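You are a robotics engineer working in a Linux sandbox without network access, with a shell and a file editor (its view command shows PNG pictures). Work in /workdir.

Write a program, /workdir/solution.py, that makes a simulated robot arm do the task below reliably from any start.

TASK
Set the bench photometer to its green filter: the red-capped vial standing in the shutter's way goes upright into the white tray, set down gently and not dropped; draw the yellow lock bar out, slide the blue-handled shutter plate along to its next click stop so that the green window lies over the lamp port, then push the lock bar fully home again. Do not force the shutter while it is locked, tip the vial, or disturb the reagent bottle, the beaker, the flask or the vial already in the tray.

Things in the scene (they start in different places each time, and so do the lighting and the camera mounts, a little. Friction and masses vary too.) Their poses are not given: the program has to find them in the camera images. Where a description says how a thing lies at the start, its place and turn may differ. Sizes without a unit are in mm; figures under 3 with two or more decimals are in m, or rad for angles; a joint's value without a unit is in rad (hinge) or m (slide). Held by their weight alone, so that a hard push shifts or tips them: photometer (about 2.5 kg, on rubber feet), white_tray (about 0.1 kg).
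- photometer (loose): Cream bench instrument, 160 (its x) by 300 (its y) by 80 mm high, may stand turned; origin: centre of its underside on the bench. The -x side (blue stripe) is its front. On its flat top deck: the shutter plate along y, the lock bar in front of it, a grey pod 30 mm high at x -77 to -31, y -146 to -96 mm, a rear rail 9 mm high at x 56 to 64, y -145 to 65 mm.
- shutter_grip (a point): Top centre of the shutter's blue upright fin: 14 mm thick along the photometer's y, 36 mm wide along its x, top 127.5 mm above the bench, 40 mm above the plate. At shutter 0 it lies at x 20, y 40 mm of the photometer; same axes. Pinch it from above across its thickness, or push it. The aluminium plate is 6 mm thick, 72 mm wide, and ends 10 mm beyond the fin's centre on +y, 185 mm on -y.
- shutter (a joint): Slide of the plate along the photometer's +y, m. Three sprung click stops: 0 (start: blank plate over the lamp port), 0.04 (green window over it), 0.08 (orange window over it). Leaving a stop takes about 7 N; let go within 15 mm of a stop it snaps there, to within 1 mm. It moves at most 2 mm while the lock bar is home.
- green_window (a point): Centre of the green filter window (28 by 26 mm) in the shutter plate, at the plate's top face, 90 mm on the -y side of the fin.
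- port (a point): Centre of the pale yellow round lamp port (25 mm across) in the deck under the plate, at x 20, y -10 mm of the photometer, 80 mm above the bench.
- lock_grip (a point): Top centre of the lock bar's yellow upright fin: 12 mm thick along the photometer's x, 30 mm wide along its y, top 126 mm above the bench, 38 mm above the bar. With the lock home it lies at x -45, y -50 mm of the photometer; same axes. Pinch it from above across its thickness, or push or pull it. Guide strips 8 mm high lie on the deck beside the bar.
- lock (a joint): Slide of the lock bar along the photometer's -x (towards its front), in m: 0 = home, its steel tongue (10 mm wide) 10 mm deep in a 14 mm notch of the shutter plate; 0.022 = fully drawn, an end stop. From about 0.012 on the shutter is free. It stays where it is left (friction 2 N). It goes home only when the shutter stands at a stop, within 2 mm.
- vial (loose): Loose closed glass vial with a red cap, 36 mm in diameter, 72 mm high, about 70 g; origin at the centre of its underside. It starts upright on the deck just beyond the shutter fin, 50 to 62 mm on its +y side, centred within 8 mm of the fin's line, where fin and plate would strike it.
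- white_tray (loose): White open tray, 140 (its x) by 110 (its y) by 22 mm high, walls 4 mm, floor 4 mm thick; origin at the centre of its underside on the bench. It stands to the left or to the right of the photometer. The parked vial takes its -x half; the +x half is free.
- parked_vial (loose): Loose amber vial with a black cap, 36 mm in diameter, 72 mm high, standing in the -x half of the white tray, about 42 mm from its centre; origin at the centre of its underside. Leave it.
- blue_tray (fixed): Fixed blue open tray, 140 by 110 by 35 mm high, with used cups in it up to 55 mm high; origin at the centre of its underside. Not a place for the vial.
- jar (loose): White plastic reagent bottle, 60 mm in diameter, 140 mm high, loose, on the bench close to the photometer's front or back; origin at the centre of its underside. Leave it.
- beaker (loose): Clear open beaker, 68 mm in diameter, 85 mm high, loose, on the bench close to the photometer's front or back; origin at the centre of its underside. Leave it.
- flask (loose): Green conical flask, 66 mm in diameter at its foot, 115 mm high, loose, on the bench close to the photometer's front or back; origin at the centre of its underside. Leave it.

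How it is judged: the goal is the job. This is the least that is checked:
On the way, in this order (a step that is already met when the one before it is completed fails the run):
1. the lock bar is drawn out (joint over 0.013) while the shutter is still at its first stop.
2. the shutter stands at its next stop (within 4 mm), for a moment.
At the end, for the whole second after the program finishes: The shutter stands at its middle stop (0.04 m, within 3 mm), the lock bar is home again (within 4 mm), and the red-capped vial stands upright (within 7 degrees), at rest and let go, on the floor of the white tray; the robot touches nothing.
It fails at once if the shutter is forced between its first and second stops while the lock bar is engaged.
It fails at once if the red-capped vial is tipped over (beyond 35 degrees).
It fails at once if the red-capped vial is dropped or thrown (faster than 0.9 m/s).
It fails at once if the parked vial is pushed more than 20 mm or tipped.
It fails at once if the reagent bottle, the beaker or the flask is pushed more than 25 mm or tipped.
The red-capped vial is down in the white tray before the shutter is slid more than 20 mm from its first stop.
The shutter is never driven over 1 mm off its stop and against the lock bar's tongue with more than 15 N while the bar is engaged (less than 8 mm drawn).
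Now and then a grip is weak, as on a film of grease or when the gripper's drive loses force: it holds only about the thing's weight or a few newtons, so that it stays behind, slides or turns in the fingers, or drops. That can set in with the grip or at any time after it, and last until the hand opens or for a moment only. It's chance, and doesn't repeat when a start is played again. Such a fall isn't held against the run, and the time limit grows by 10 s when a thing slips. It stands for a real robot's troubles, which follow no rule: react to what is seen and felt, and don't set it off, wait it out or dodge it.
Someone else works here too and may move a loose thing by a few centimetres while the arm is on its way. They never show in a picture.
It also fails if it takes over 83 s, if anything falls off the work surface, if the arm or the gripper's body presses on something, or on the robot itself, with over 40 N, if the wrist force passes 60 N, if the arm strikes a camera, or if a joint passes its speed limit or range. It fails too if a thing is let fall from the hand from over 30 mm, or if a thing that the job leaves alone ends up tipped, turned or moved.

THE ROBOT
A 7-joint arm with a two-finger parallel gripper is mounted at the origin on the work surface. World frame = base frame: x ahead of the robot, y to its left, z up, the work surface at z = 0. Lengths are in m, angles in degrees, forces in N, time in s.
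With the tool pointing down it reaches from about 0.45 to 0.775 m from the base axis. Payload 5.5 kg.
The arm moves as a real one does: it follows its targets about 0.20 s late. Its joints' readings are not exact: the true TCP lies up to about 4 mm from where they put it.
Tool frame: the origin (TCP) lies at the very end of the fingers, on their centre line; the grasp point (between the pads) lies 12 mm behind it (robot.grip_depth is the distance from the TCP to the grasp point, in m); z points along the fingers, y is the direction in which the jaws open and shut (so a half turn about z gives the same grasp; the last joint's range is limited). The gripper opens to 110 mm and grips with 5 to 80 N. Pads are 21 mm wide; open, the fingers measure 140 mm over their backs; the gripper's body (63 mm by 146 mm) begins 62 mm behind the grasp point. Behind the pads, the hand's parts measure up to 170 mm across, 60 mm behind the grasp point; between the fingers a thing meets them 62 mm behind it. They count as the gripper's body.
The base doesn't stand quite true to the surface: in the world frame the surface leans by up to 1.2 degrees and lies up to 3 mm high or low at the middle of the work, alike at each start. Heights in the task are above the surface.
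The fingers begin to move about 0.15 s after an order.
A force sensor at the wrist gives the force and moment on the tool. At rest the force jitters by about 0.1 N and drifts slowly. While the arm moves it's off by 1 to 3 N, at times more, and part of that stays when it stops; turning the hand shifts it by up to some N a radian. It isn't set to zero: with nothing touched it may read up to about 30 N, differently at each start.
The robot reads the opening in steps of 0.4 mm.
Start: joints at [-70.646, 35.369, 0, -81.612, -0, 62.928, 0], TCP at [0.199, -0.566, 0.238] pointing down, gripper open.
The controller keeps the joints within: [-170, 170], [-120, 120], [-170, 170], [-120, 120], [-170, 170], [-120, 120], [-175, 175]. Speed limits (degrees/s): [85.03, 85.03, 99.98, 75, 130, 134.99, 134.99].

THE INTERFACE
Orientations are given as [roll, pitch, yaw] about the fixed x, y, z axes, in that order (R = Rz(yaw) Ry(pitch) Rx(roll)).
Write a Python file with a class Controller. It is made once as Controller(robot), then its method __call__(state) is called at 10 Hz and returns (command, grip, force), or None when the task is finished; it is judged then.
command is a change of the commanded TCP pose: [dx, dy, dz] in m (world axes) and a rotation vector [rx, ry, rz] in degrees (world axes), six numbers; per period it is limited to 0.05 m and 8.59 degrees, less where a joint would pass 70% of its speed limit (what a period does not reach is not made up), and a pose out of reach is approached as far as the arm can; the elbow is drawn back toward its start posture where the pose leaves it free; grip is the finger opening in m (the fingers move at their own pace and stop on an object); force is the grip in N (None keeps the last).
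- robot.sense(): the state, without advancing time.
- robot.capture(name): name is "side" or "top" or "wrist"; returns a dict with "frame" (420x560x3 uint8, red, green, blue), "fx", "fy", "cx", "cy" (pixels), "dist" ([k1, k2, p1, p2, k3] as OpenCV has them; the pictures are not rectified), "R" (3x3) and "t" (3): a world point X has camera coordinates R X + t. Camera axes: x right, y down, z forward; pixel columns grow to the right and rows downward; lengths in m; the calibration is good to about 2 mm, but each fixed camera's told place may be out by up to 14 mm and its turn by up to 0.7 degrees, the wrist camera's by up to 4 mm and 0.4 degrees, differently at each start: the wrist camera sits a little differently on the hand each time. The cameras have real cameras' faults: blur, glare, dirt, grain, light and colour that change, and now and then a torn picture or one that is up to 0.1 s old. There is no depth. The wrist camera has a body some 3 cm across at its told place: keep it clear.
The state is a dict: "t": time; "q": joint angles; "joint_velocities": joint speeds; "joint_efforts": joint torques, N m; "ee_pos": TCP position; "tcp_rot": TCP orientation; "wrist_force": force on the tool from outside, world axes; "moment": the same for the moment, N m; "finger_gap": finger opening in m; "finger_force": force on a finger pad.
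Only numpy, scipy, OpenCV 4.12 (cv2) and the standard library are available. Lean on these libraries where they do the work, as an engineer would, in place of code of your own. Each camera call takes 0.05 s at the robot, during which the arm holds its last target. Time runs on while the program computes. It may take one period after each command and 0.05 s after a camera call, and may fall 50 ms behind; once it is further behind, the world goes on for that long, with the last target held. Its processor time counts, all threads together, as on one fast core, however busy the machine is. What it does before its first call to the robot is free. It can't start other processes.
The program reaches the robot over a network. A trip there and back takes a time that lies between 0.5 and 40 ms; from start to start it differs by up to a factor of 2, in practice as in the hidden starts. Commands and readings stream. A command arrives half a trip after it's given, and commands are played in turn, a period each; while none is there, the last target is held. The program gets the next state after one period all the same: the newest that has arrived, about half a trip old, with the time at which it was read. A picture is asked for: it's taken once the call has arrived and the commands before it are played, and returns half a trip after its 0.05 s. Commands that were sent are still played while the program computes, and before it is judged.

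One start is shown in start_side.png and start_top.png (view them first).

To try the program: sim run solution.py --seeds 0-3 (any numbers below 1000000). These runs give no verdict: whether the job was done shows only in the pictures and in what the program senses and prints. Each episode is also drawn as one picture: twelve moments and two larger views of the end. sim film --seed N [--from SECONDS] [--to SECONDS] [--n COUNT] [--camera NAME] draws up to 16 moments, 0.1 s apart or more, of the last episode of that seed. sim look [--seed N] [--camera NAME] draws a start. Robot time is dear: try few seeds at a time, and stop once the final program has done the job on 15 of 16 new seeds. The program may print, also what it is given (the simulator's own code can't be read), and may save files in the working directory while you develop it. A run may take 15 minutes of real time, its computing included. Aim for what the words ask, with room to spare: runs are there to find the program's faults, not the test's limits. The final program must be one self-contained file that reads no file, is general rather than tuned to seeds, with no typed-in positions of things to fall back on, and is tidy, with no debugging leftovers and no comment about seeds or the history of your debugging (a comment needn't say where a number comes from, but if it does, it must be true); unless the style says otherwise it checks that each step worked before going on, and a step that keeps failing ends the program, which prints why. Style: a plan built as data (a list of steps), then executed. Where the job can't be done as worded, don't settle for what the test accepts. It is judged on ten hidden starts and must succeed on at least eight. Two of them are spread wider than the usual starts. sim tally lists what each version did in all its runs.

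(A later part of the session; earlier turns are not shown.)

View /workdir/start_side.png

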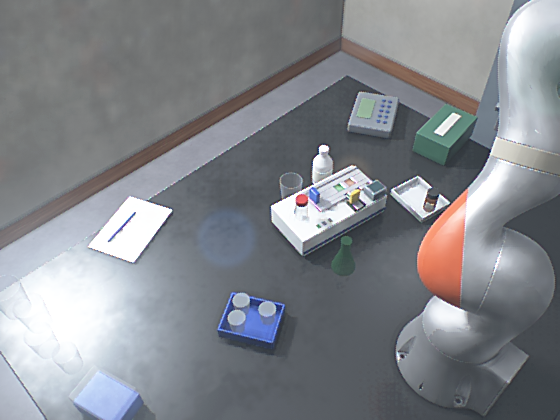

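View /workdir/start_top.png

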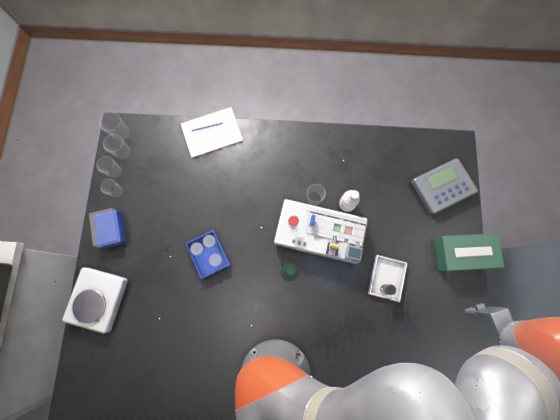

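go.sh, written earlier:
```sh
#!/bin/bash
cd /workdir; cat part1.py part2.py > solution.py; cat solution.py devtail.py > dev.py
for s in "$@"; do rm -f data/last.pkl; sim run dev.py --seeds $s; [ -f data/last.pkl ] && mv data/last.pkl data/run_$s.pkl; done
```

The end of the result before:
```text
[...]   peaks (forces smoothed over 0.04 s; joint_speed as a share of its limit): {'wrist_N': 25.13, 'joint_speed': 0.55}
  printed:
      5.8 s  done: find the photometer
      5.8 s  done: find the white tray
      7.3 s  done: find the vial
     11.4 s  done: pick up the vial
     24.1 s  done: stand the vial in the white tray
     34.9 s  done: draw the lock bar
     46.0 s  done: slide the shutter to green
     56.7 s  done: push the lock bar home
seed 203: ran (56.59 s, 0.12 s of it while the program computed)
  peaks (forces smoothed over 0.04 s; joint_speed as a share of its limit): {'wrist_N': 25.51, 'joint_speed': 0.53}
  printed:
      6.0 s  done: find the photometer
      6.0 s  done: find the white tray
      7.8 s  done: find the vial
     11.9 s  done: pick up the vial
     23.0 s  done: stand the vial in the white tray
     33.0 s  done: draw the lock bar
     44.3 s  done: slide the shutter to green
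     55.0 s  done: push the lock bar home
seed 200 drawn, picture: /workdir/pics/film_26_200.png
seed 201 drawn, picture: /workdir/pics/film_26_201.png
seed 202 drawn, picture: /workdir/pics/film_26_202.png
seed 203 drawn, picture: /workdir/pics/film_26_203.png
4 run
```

```bash
cd /workdir; sim run solution.py --seeds 204-209 | grep -vE "done: (find|pick|stand|draw|slide)|printed"; cat > ends.py <<'E'
import cv2,sys,glob,numpy as np
r=[]
for s in sys.argv[1:]:
    f=sorted(glob.glob(f'pics/film_*_{s}.png'),key=lambda p:int(p.split('_')[1]))[-1]; im=cv2.imread(f)
    a=np.vstack([im[0:225,0:300],im[450:675,900:1200]])
    r.append(cv2.putText(np.hstack([a,im[675:1125,100:500],im[675:1125,720:1080]]),s,(310,440),0,1,(0,0,255),2))
r+=[r[0]*0]*(len(r)%2)
cv2.imwrite('m.png',np.vstack([np.hstack(r[k:k+2]) for k in range(0,len(r),2)]))
E
python3 ends.py 200 201 202 203 204 205 206 207
```

View /workdir/m.png

```text
seed 204: ran (58.49 s, 0.15 s of it while the program computed)
  peaks (forces smoothed over 0.04 s; joint_speed as a share of its limit): {'wrist_N': 24.77, 'joint_speed': 0.52}
     56.9 s  done: push the lock bar home
seed 205: ran (56.89 s, 0.15 s of it while the program computed)
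  peaks (forces smoothed over 0.04 s; joint_speed as a share of its limit): {'wrist_N': 24.75, 'joint_speed': 0.54}
     55.3 s  done: push the lock bar home
seed 206: ran (55.39 s, 0.17 s of it while the program computed)
  peaks (forces smoothed over 0.04 s; joint_speed as a share of its limit): {'wrist_N': 23.43, 'joint_speed': 0.54}
     53.8 s  done: push the lock bar home
seed 207: ran (63.76 s, 0.17 s of it while the program computed)
  peaks (forces smoothed over 0.04 s; joint_speed as a share of its limit): {'wrist_N': 22.53, 'joint_speed': 0.53}
     14.0 s  failed: pick up the vial: the grip on the vial is weak
     62.2 s  done: push the lock bar home
seed 208: ran (56.93 s, 0.11 s of it while the program computed)
  peaks (forces smoothed over 0.04 s; joint_speed as a share of its limit): {'wrist_N': 24.19, 'joint_speed': 0.54}
     55.3 s  done: push the lock bar home
seed 209: ran (63.41 s, 0.15 s of it while the program computed)
  peaks (forces smoothed over 0.04 s; joint_speed as a share of its limit): {'wrist_N': 23.2, 'joint_speed': 0.53}
     14.5 s  failed: pick up the vial: the grip on the vial is weak
     61.9 s  done: push the lock bar home
seed 204 drawn, picture: /workdir/pics/film_32_204.png
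seed 205 drawn, picture: /workdir/pics/film_32_205.png
seed 206 drawn, picture: /workdir/pics/film_32_206.png
seed 207 drawn, picture: /workdir/pics/film_32_207.png
seed 208 drawn, picture: /workdir/pics/film_32_208.png
seed 209 drawn, picture: /workdir/pics/film_32_209.png
6 run
```

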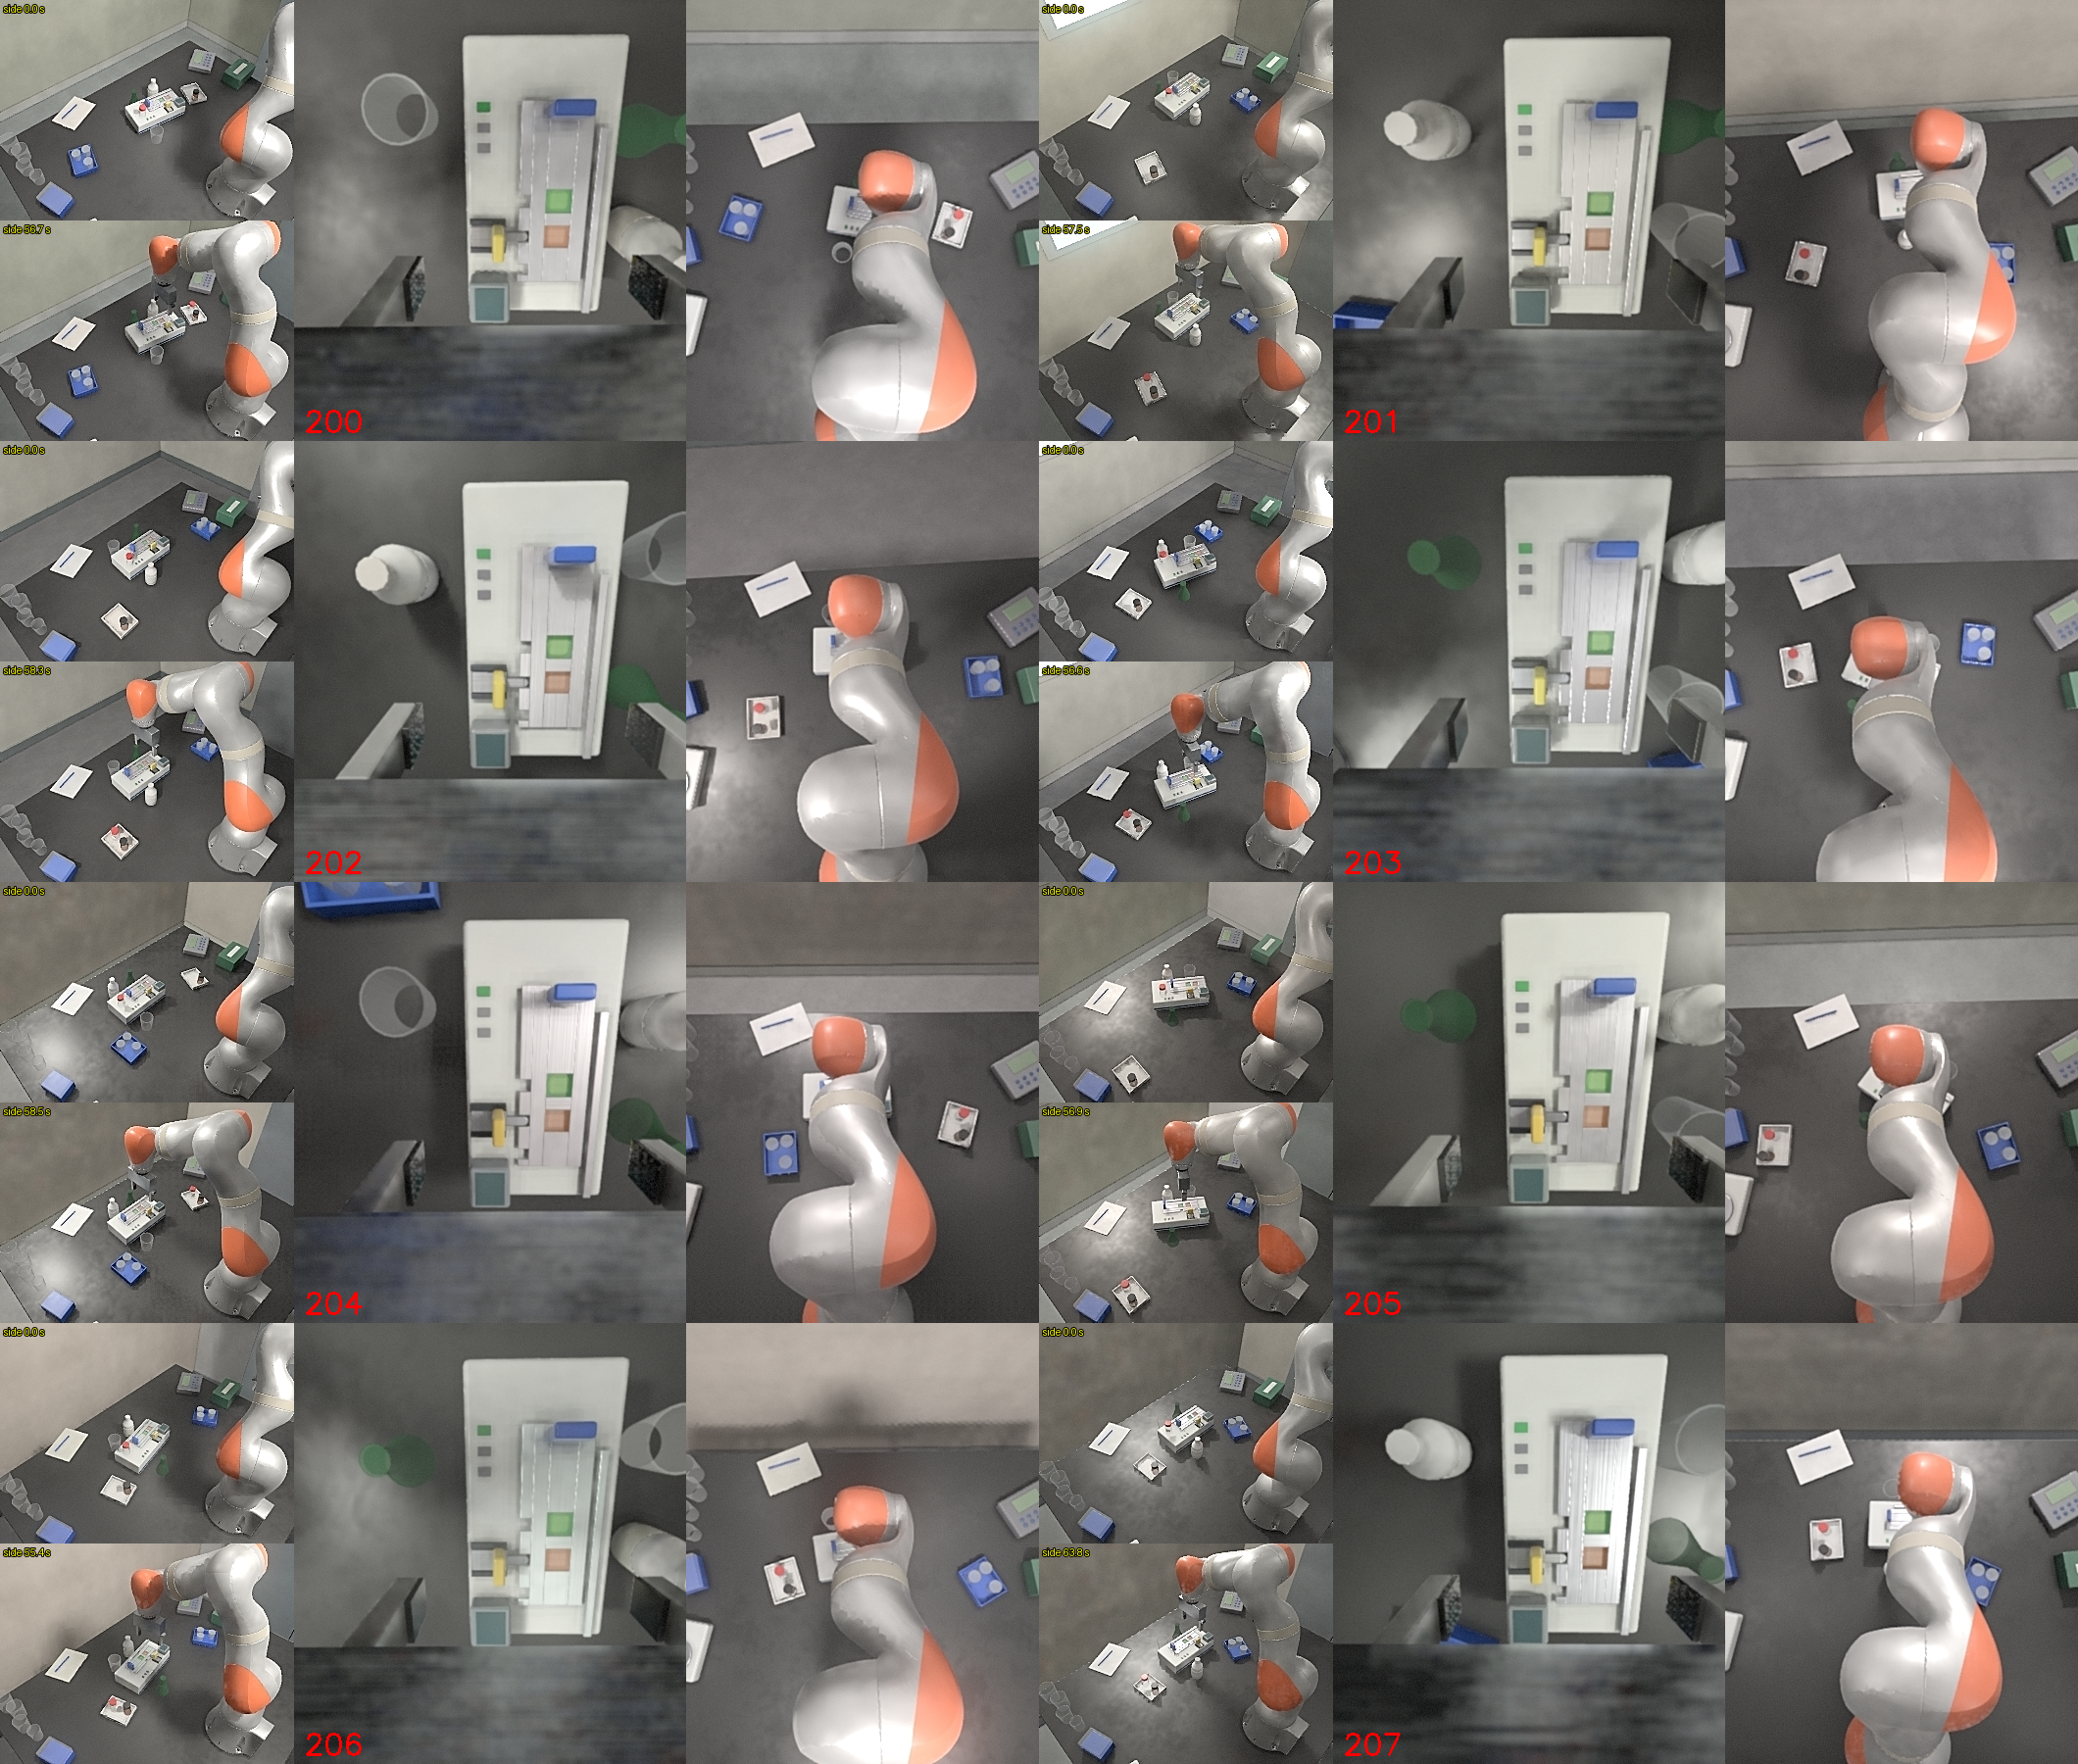

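```bash
cd /workdir; sed -n 345,680p solution.py; awk 'length>120' solution.py; grep -n "print(" solution.py; wc -l solution.py
```

```bash
cd /workdir; sim run solution.py --seeds 210-215 | grep -vE "done: (find|pick|stand|draw|slide)|printed|drawn"; python3 ends.py 208 209 210 211 212 213 214 215
```

View /workdir/m.png

```text
    """+1 or -1: the half of the tray, along its x, that holds the darkest patch."""
    x, y = np.meshgrid(np.linspace(0.025, 0.050, 6), np.linspace(-0.035, 0.035, 15))
    white = cv2.blur(np.where(view.free > 0, view.image.min(2), 255), (5, 5))

    def darkest(side):
        plan = np.stack([side * x, y], -1) @ rot2(tray[2]).T + tray[:2]
        pixels = view.project(np.dstack([plan, np.full_like(x, bench + VIAL_HEIGHT / 2)]))
        return np.percentile(cv2.remap(white, pixels.astype(np.float32), None, cv2.INTER_LINEAR, borderValue=255), 15)

    return min((-1, 1), key=darkest)


# ---------------------------------------------------------------- the arm

PERIOD = 0.1
WIDE_OPEN = 0.110
REACH = (0.40, 0.775)
HAND_SIZE = (0.063, 0.170)
COMPLIANCE = 1.2e-5        # m per N and period


def hand_rotation(heading):
    """Fingers down, the camera's side of the hand facing `heading`, the jaws moving across it."""
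    return Rotation.from_euler("xyz", [np.pi, 0, np.pi + heading])


def ease(count):
    u = np.arange(1, count + 1) / count
    return u * u * (3 - 2 * u)


class Arm:
    """Motions, as generators that yield one command per period."""

    def __init__(self, robot):
        self.robot = robot
        self.state = robot.sense()
        self.target, self.rotation = self.position, self.orientation
        self.heading = wrap(np.radians(self.state["tcp_rot"][2]) - np.pi)
        self.opening, self.squeeze = WIDE_OPEN, 20.0
        self.force_zero = np.zeros(3)
        self.watch = None    # called before each command while something is carried

    @property
    def position(self):
        return np.array(self.state["ee_pos"], float)

    @property
    def orientation(self):
        return Rotation.from_euler("xyz", self.state["tcp_rot"], degrees=True)

    @property
    def force(self):
        return np.array(self.state["wrist_force"], float) - self.force_zero

    @property
    def gap(self):
        return self.state["finger_gap"]

    @property
    def grip_is_weak(self):
        return self.state["finger_force"] < 0.85 * self.squeeze

    def zero_force(self):
        self.force_zero = np.array(self.state["wrist_force"], float)

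    def command(self, target, rotation=None):
        if self.watch:
            self.watch()
        rotation = self.rotation if rotation is None else rotation
        change = np.r_[target - self.target, (rotation * self.rotation.inv()).as_rotvec(degrees=True)]
        self.target, self.rotation = np.array(target, float), rotation
        return change, self.opening, self.squeeze

    def wait(self, seconds):
        for _ in range(round(seconds / PERIOD)):
            yield self.command(self.target)

    def swing(self, goal, heading=None):
        """Free move along an arc about the base, slow enough for the joints."""
        heading = self.heading if heading is None else heading
        start, end = (np.array([np.hypot(*p[:2]), np.arctan2(p[1], p[0]), p[2], h])
                      for p, h in ((self.target, self.heading), (goal, heading)))
        radial, around, up, turn = end - start
        seconds = max(0.4, abs(around) / 0.5, abs(turn - around) / 0.9, 0.2 + np.hypot(radial, up) / 0.16)
        for u in ease(int(np.ceil(seconds / PERIOD))):
            radius, azimuth, z, self.heading = start + u * (end - start)
            yield self.command(radius * direction(azimuth) + (0, 0, z), hand_rotation(self.heading))

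    def settle(self):
        """Wait until the arm stands at its target; make up what the controller did not reach."""
        for _ in range(2):
            for _ in range(9):
                yield from self.wait(PERIOD)
                turn = (self.orientation * self.rotation.inv()).magnitude()
                if np.linalg.norm(self.position - self.target) < 8e-4 and turn < 0.006:
                    return
            goal, heading = self.target, self.heading
            self.target, self.rotation = self.position, self.orientation
            self.heading += wrap(np.radians(self.state["tcp_rot"][2]) - np.pi - heading)
            if np.linalg.norm(goal - self.target) < 0.002 and turn < 0.02:
                return
            yield from self.swing(goal, heading)
        raise StepFailed("the arm does not reach its target")

    def give(self, press, ahead):
        """Small step across `ahead` that takes the force towards `press` N down and none sideways."""
        error = self.force - (0, 0, press)
        return COMPLIANCE * (error - (error @ ahead) * ahead)

    def bear_down(self, press, ahead):
        for _ in range(6):
            yield self.command(self.target + self.give(press, ahead))

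    def line(self, goal, speed, limit=np.inf, smooth=True, press=None):
        """Straight move. Stops and returns True if it is resisted with more than `limit` N.
        With `press` the hand bears down with that many N and yields sideways, so that it follows a guide."""
        path = goal - self.target
        length = max(np.linalg.norm(path), 1e-9)
        ahead = path / length
        count = max(2, int(np.ceil(length / speed / PERIOD)))
        for share in np.diff(ease(count), prepend=0) if smooth else np.full(count, 1 / count):
            give = np.zeros(3) if press is None else self.give(press, ahead)
            yield self.command(self.target + share * path + give)
            if -self.force @ ahead > limit:
                lead = (self.target - self.position) @ ahead
                yield self.command(self.target - (lead + 3e-4) * ahead)
                return True
        return False

    def rise(self, z):
        if self.target[2] < z:
            yield from self.line(np.r_[self.target[:2], z], 0.12)

    def lower(self, z):
        """Guarded move down through what should be free space."""
        self.zero_force()
        if (yield from self.line(np.r_[self.target[:2], z], 0.06, limit=8)):
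            raise StepFailed("the hand met something on its way down")

    def feel(self, goal, speed, limit, press=None):
        """Creep towards goal until something resists. A single high reading is taken as noise,
        unless it comes again at the same place."""
        ahead = (goal - self.target) / np.linalg.norm(goal - self.target)
        last_stop = np.inf
        while (rest := (goal - self.target) @ ahead) > 1e-4:
            if (yield from self.line(self.target + rest * ahead, speed, limit, smooth=False, press=press)):
                stop = self.position @ ahead
                if -self.force @ ahead > limit or abs(stop - last_stop) < 0.002:
                    return
                last_stop = stop
        yield from self.wait(0.2)

    def grip(self, width, squeeze):
        """Close softly on a thing of known width; returns whether it is between the fingers."""
        self.squeeze = squeeze
        for spare in (0.008, 0.005, 0.002, -0.001, -width):
            self.opening = width + spare
            yield from self.wait(PERIOD)
        yield from self.wait(0.4)
        return abs(self.gap - width) < 0.004

    def release(self, opening):
        self.opening, self.watch = opening, None
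        for _ in range(10):
            yield from self.wait(PERIOD)
            if self.gap > opening - 0.003:
                return

    def look(self, camera="wrist", count=3):
        view = View([self.robot.capture(camera) for _ in range(count)])
        if camera == "wrist":
            for part in self.hand_parts():
                view.hide(self.orientation.apply(part) + self.position)
        return view

    def hand_parts(self):
        """Convex pieces that cover the hand, in the tool frame."""
        yield box((0, 0, -0.084), (*HAND_SIZE, 0.020))
        for side in (-1, 1):
            y = side * (self.gap + FINGER_THICKNESS) / 2
            yield np.vstack([box((0, y, 0), (PAD_WIDTH + 0.006, FINGER_THICKNESS + 0.006, 0.004)),
                             box((0, y + side * 0.003, -0.074), (PAD_WIDTH + 0.006, FINGER_THICKNESS + 0.012, 0))])

    def nearest_heading(self, heading, place):
        """Of the two headings that give the same grasp, the nearer one that the last joint allows."""
        azimuth = np.arctan2(place[1], place[0])
        options = [azimuth + wrap(heading + flip - azimuth) for flip in (0, np.pi)]
        return min((h for h in options if abs(h - azimuth) < np.radians(150)), key=lambda h: abs(h - self.heading))


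# ---------------------------------------------------------------- the job

SEARCH_HEIGHT = 0.350      # of the TCP, for searching the bench with the wrist camera
LOOK_HEIGHT = 0.250        # for views of the whole photometer
CLEAR_HEIGHT = 0.175       # the fingertips pass over everything on the bench
CARRY_HEIGHT = 0.220       # so does a vial that hangs from them
VIAL_GRIP_HEIGHT = 0.050   # of the grasp point above the vial's underside
VIAL_OPENING = 0.060
LIGHT_SQUEEZE, VIAL_SQUEEZE = 5.0, 15.0
MAX_LEAN = np.radians(1.2)
FIN_PLAY, FIN_SQUEEZE, FIN_DEPTH = 0.020, 25.0, 0.020
FIN_PRESS = 15.0           # without it the click stop can hold more than the photometer's feet do


class Job:
    """What is known about the scene, and the actions and checks that the plan is made of."""

    def __init__(self, robot):
        self.arm = Arm(robot)
        self.grip_hang = VIAL_GRIP_HEIGHT - robot.grip_depth    # from the TCP down to the vial's underside
        self.photometer = None
        self.top_error = np.zeros(2)    # what the top camera's positions are short of the wrist camera's
        self.top_view = None
        self.tray = None                # x, y, yaw
        self.parked_votes = []
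        self.vial = None                # top centre of the cap; None while its place is not known
        self.last_seen = None           # where to search for it then
        self.gripped_cap = None         # cap_level() when the fingers closed
        self.regripped = False

    # -- looking

    def look(self, count=3):
        view = self.arm.look("wrist", count)
        if self.photometer is not None:
            view.correct(self.photometer.mount)
        return view

    def go_and_look(self, place, heading, opening=None):
        """Take a wrist view from `place`, or from as near to it as the arm reaches."""
        arm = self.arm
        radius = np.hypot(*place[:2])
        place = np.r_[place[:2] * np.clip(radius, *REACH) / radius, place[2]]
        yield from arm.rise(min(CLEAR_HEIGHT, place[2]))
        arm.opening = arm.opening if opening is None else opening
        if np.linalg.norm(place - arm.target) > 0.002 or abs(heading - arm.heading) > 0.02:
            yield from arm.swing(place, heading)
        yield from arm.settle()
        return self.look()

    def search(self, name, size, z, reach, azimuths, allowed=None):
        """Find a white rectangle in the top view or, if that is unsure, with the wrist camera.
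        Returns its pose and the view that showed it."""
        middle = np.mean(REACH)
        yaws = np.radians(np.arange(-90, 90, 5))
        view = self.top_view
        pose, score = find_outline(view, size, z, np.array([middle, 0]), reach, yaws, 0.005, allowed)
        best = score, pose + np.r_[self.top_error, 0], view
        for azimuth in azimuths:
            if best[0] > 0.4:
                break
            centre = middle * direction(azimuth)
            view = yield from self.go_and_look(centre - 0.06 * direction(azimuth) + (0, 0, SEARCH_HEIGHT), azimuth)
            pose, score = find_outline(view, size, z, centre, 0.25, yaws, 0.005, allowed)
            best = max(best, (score, pose, view), key=lambda found: found[0])
        if best[0] < 0.25:
            self.top_view = None
            raise StepFailed(f"the {name} is not visible")
        return best[1:]

    def measure(self, slider):
        """Measure the photometer with the jaws turned for a slider's fin. Glare or dirt may hide
        the slider, so other viewpoints are tried if it is not seen."""
        meter = self.photometer
        heading, back = meter.yaw, 0
        if slider is LOCK:
            fin = meter.world(LOCK.top)
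            wound = meter.yaw - np.arctan2(fin[1], fin[0]) > np.radians(52)    # spare the last joint
            heading, back = heading + (-np.pi / 2 if wound else np.pi / 2), 0.015
        problem = StepFailed(f"the {slider.name} is not visible")
        for aside in ((0, 0, 0), (-0.025, 0.025, 0.030), (0.020, -0.030, 0.050)):
            place = meter.world(np.add((-0.035, 0, LOOK_HEIGHT), aside)) - back * direction(heading)
            view = yield from self.go_and_look(place, heading, WIDE_OPEN)
            try:
                if slider in meter.update(view):
                    return view
            except StepFailed as reason:
                problem = reason
        raise problem

    def find_photometer(self):
        self.photometer, self.top_error = None, np.zeros(2)
        self.top_view = self.top_view or self.arm.look("top")
        pose, view = yield from self.search("photometer", DECK_SIZE, DECK_HEIGHT, 0.30, [0])
        self.photometer = meter = Photometer(pose)
        views = [(yield from self.measure(SHUTTER)), (yield from self.measure(LOCK))]
        shift = meter.state[:2] - pose[:2]
        if view is self.top_view and np.linalg.norm(shift) < 0.035:
            self.top_error = shift
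        self.last_seen = meter.world([0, 0.09, DECK_HEIGHT + VIAL_HEIGHT])    # the free end of the deck
        for view in views:
            view.correct(meter.mount)
            found = find_cap(view, self.last_seen, 0.09)
            self.vial = self.vial if found is None else found

    def find_tray(self):
        meter = self.photometer

        def beside_photometer(points):
            clear = distance_to_rectangle(meter.local(points), (0, 0), DECK_SIZE) > 0.03
            return clear & (np.abs(np.linalg.norm(points, axis=-1) - np.mean(REACH)) < 0.25)

        self.top_view = self.top_view or self.arm.look("top")
        self.tray, view = yield from self.search("white tray", TRAY_SIZE, TRAY_HEIGHT, 0.58,
                                                 np.radians([35, -35]), beside_photometer)
        seen_at = self.tray - np.r_[self.top_error, 0] * (view is self.top_view)
        self.parked_votes = [parked_side(view, seen_at, meter.bench)]

    # -- the vial

    def holds_vial(self):
        return self.arm.watch is not None

    def vial_in_tray(self):
        if self.vial is None or self.vial[2] > self.photometer.bench + DECK_HEIGHT + VIAL_HEIGHT / 2:
            return False
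        inside = np.abs((self.vial[:2] - self.tray[:2]) @ rot2(self.tray[2]))
        return not self.holds_vial() and bool((inside < np.array(TRAY_SIZE) / 2 - VIAL_RADIUS / 2).all())

    def vial_taken(self):
        return self.holds_vial() or self.vial_in_tray()

    def lose_vial(self, near, reason):
        self.vial, self.last_seen = None, near
        raise StepFailed(reason)

    def vial_heading(self):
        """Heading with room for the hand around the vial and, among those, little turning."""
        meter = self.photometer
        on_deck = distance_to_rectangle(meter.local(self.vial), (0, 0), DECK_SIZE) == 0
        finger = rectangle((PAD_WIDTH, FINGER_THICKNESS), 0)[:, :2] + (0, (VIAL_OPENING + FINGER_THICKNESS) / 2)
        corners = np.vstack([finger, -finger]) if on_deck else rectangle(HAND_SIZE, 0)[:, :2]

        def merit(heading):
            points = meter.local(self.vial[:2] + corners @ rot2(heading).T)
933:                    print(f"stopped at '{step.name}': {reason}")
935:                print(f"{job.arm.state['t']:5.1f} s  failed: {step.name}: {reason}")
938:                print(f"{job.arm.state['t']:5.1f} s  done: {step.name}")
939 solution.py
```

```text
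seed 210: ran (56.41 s, 0.17 s of it while the program computed)
  peaks (forces smoothed over 0.04 s; joint_speed as a share of its limit): {'wrist_N': 22.29, 'joint_speed': 0.53}
     54.8 s  done: push the lock bar home
seed 211: ran (58.28 s, 0.13 s of it while the program computed)
  peaks (forces smoothed over 0.04 s; joint_speed as a share of its limit): {'wrist_N': 22.34, 'joint_speed': 0.53}
     56.7 s  done: push the lock bar home
seed 212: ran (56.21 s, 0.16 s of it while the program computed)
  peaks (forces smoothed over 0.04 s; joint_speed as a share of its limit): {'wrist_N': 24.66, 'joint_speed': 0.54}
     54.6 s  done: push the lock bar home
seed 213: ran (57.61 s, 0.17 s of it while the program computed)
  peaks (forces smoothed over 0.04 s; joint_speed as a share of its limit): {'wrist_N': 23.59, 'joint_speed': 0.54}
     56.0 s  done: push the lock bar home
seed 214: ran (54.81 s, 0.16 s of it while the program computed)
  peaks (forces smoothed over 0.04 s; joint_speed as a share of its limit): {'wrist_N': 24.44, 'joint_speed': 0.52}
     53.3 s  done: push the lock bar home
seed 215: ran (58.6 s, 0.16 s of it while the program computed)
  peaks (forces smoothed over 0.04 s; joint_speed as a share of its limit): {'wrist_N': 23.33, 'joint_speed': 0.54}
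     57.0 s  done: push the lock bar home
6 run
```

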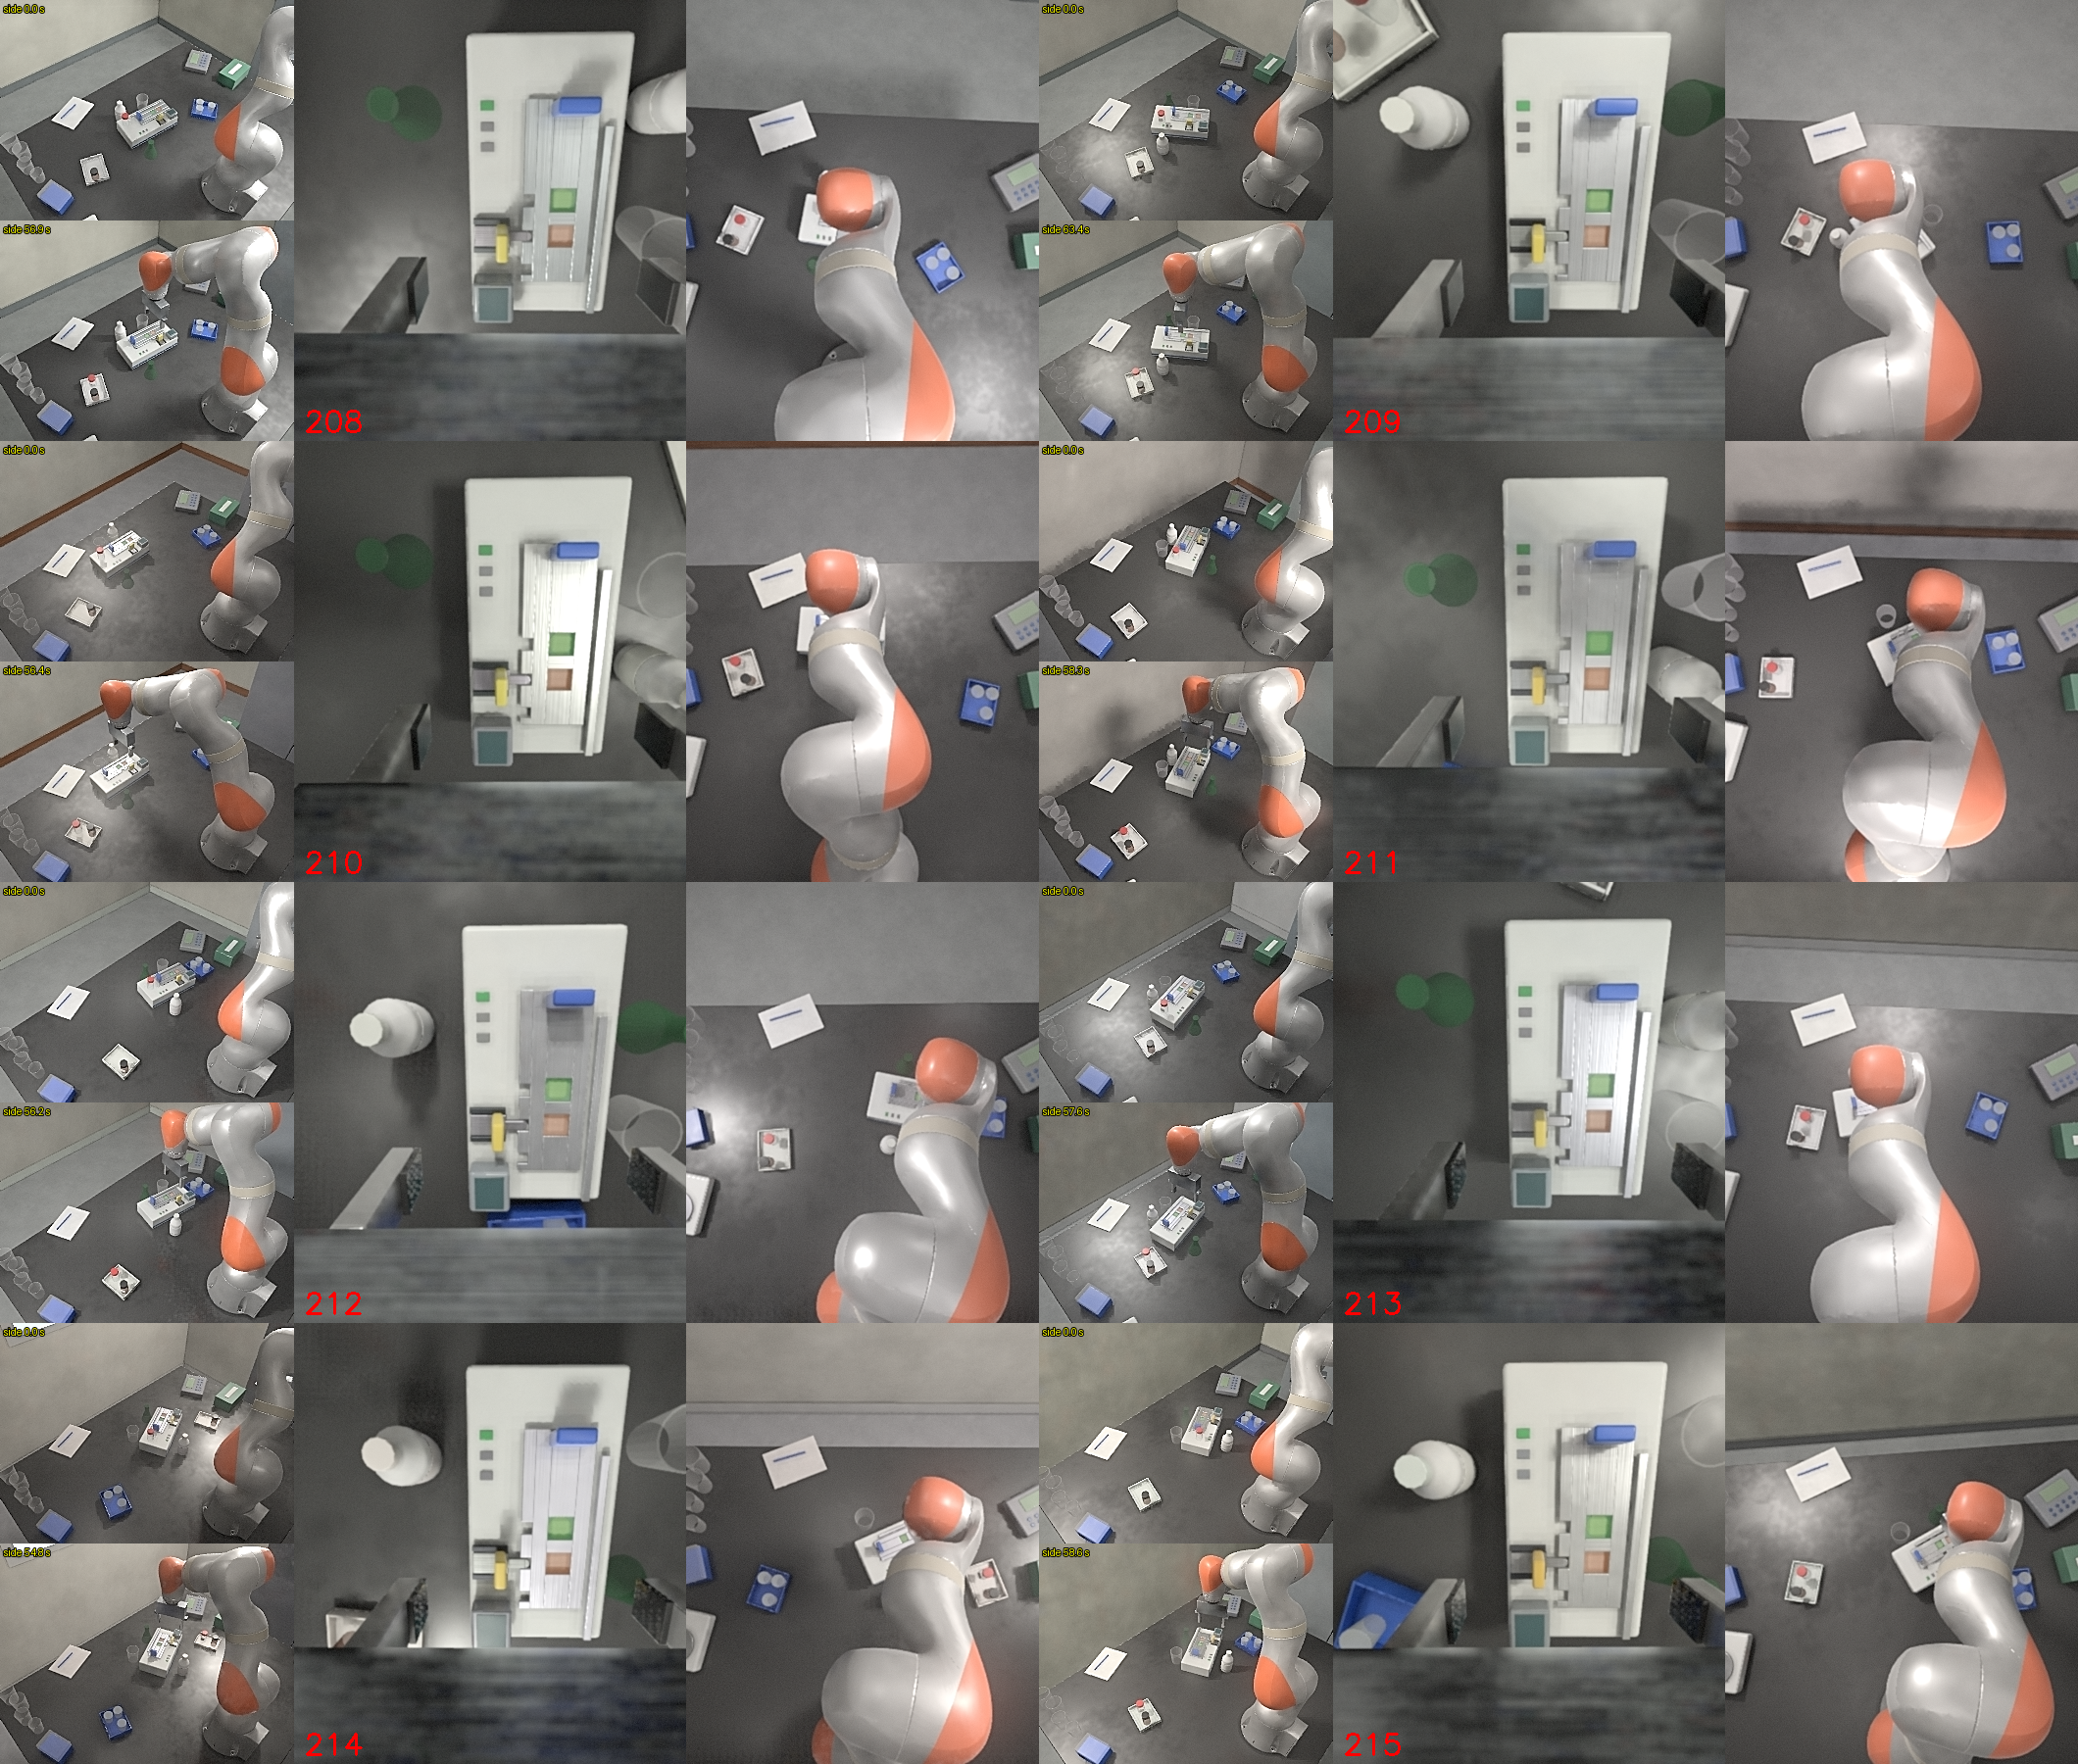

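```bash
cd /workdir; sim tally | cut -c1-220; mkdir -p dev; mv data looks probe*.py vis.py t1.py t2.py part?.py devtail.py dev.py go.sh tr.py pk.py sh.py mv.py ends.py log1.txt m.png m2.png dev/; rm -rf __pycache__; ls
```

```text
version 1, probe.py: 1 runs, on seeds 0; peak wrist force 1 N, highest fall 0 mm, largest shift of a thing to be left alone 0 mm
version 2, probe2.py: 5 runs, on seeds 2,18,24,29,45; peak wrist force 2 N, highest fall 0 mm, largest shift of a thing to be left alone 0 mm
version 3, dev.py: 1 runs, on seeds 2; peak wrist force 34 N, highest fall 0 mm, largest shift of a thing to be left alone 0 mm
version 4, dev.py: 4 runs, on seeds 0,7,14,18; peak wrist force 22 N, highest fall 0 mm, largest shift of a thing to be left alone 0 mm
version 5, dev.py: 6 runs, on seeds 100-105; peak wrist force 13 N, highest fall 0 mm, largest shift of a thing to be left alone 0 mm
version 6, dev.py: 2 runs, on seeds 16,31; peak wrist force 28 N, highest fall 703 mm, largest shift of a thing to be left alone 1 mm
version 7, dev.py: 1 runs, on seeds 41; peak wrist force 3 N, highest fall 28 mm, largest shift of a thing to be left alone 7 mm
version 8, dev.py: 1 runs, on seeds 41; peak wrist force 11 N, highest fall 0 mm, largest shift of a thing to be left alone 0 mm
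version 9, dev.py: 1 runs, on seeds 41; peak wrist force 23 N, highest fall 0 mm, largest shift of a thing to be left alone 0 mm
version 10, solution.py as it stands: 16 runs, on seeds 200-215; peak wrist force 26 N, highest fall 0 mm, largest shift of a thing to be left alone 0 mm
dev
pics
solution.py
start_side.png
start_top.png
```

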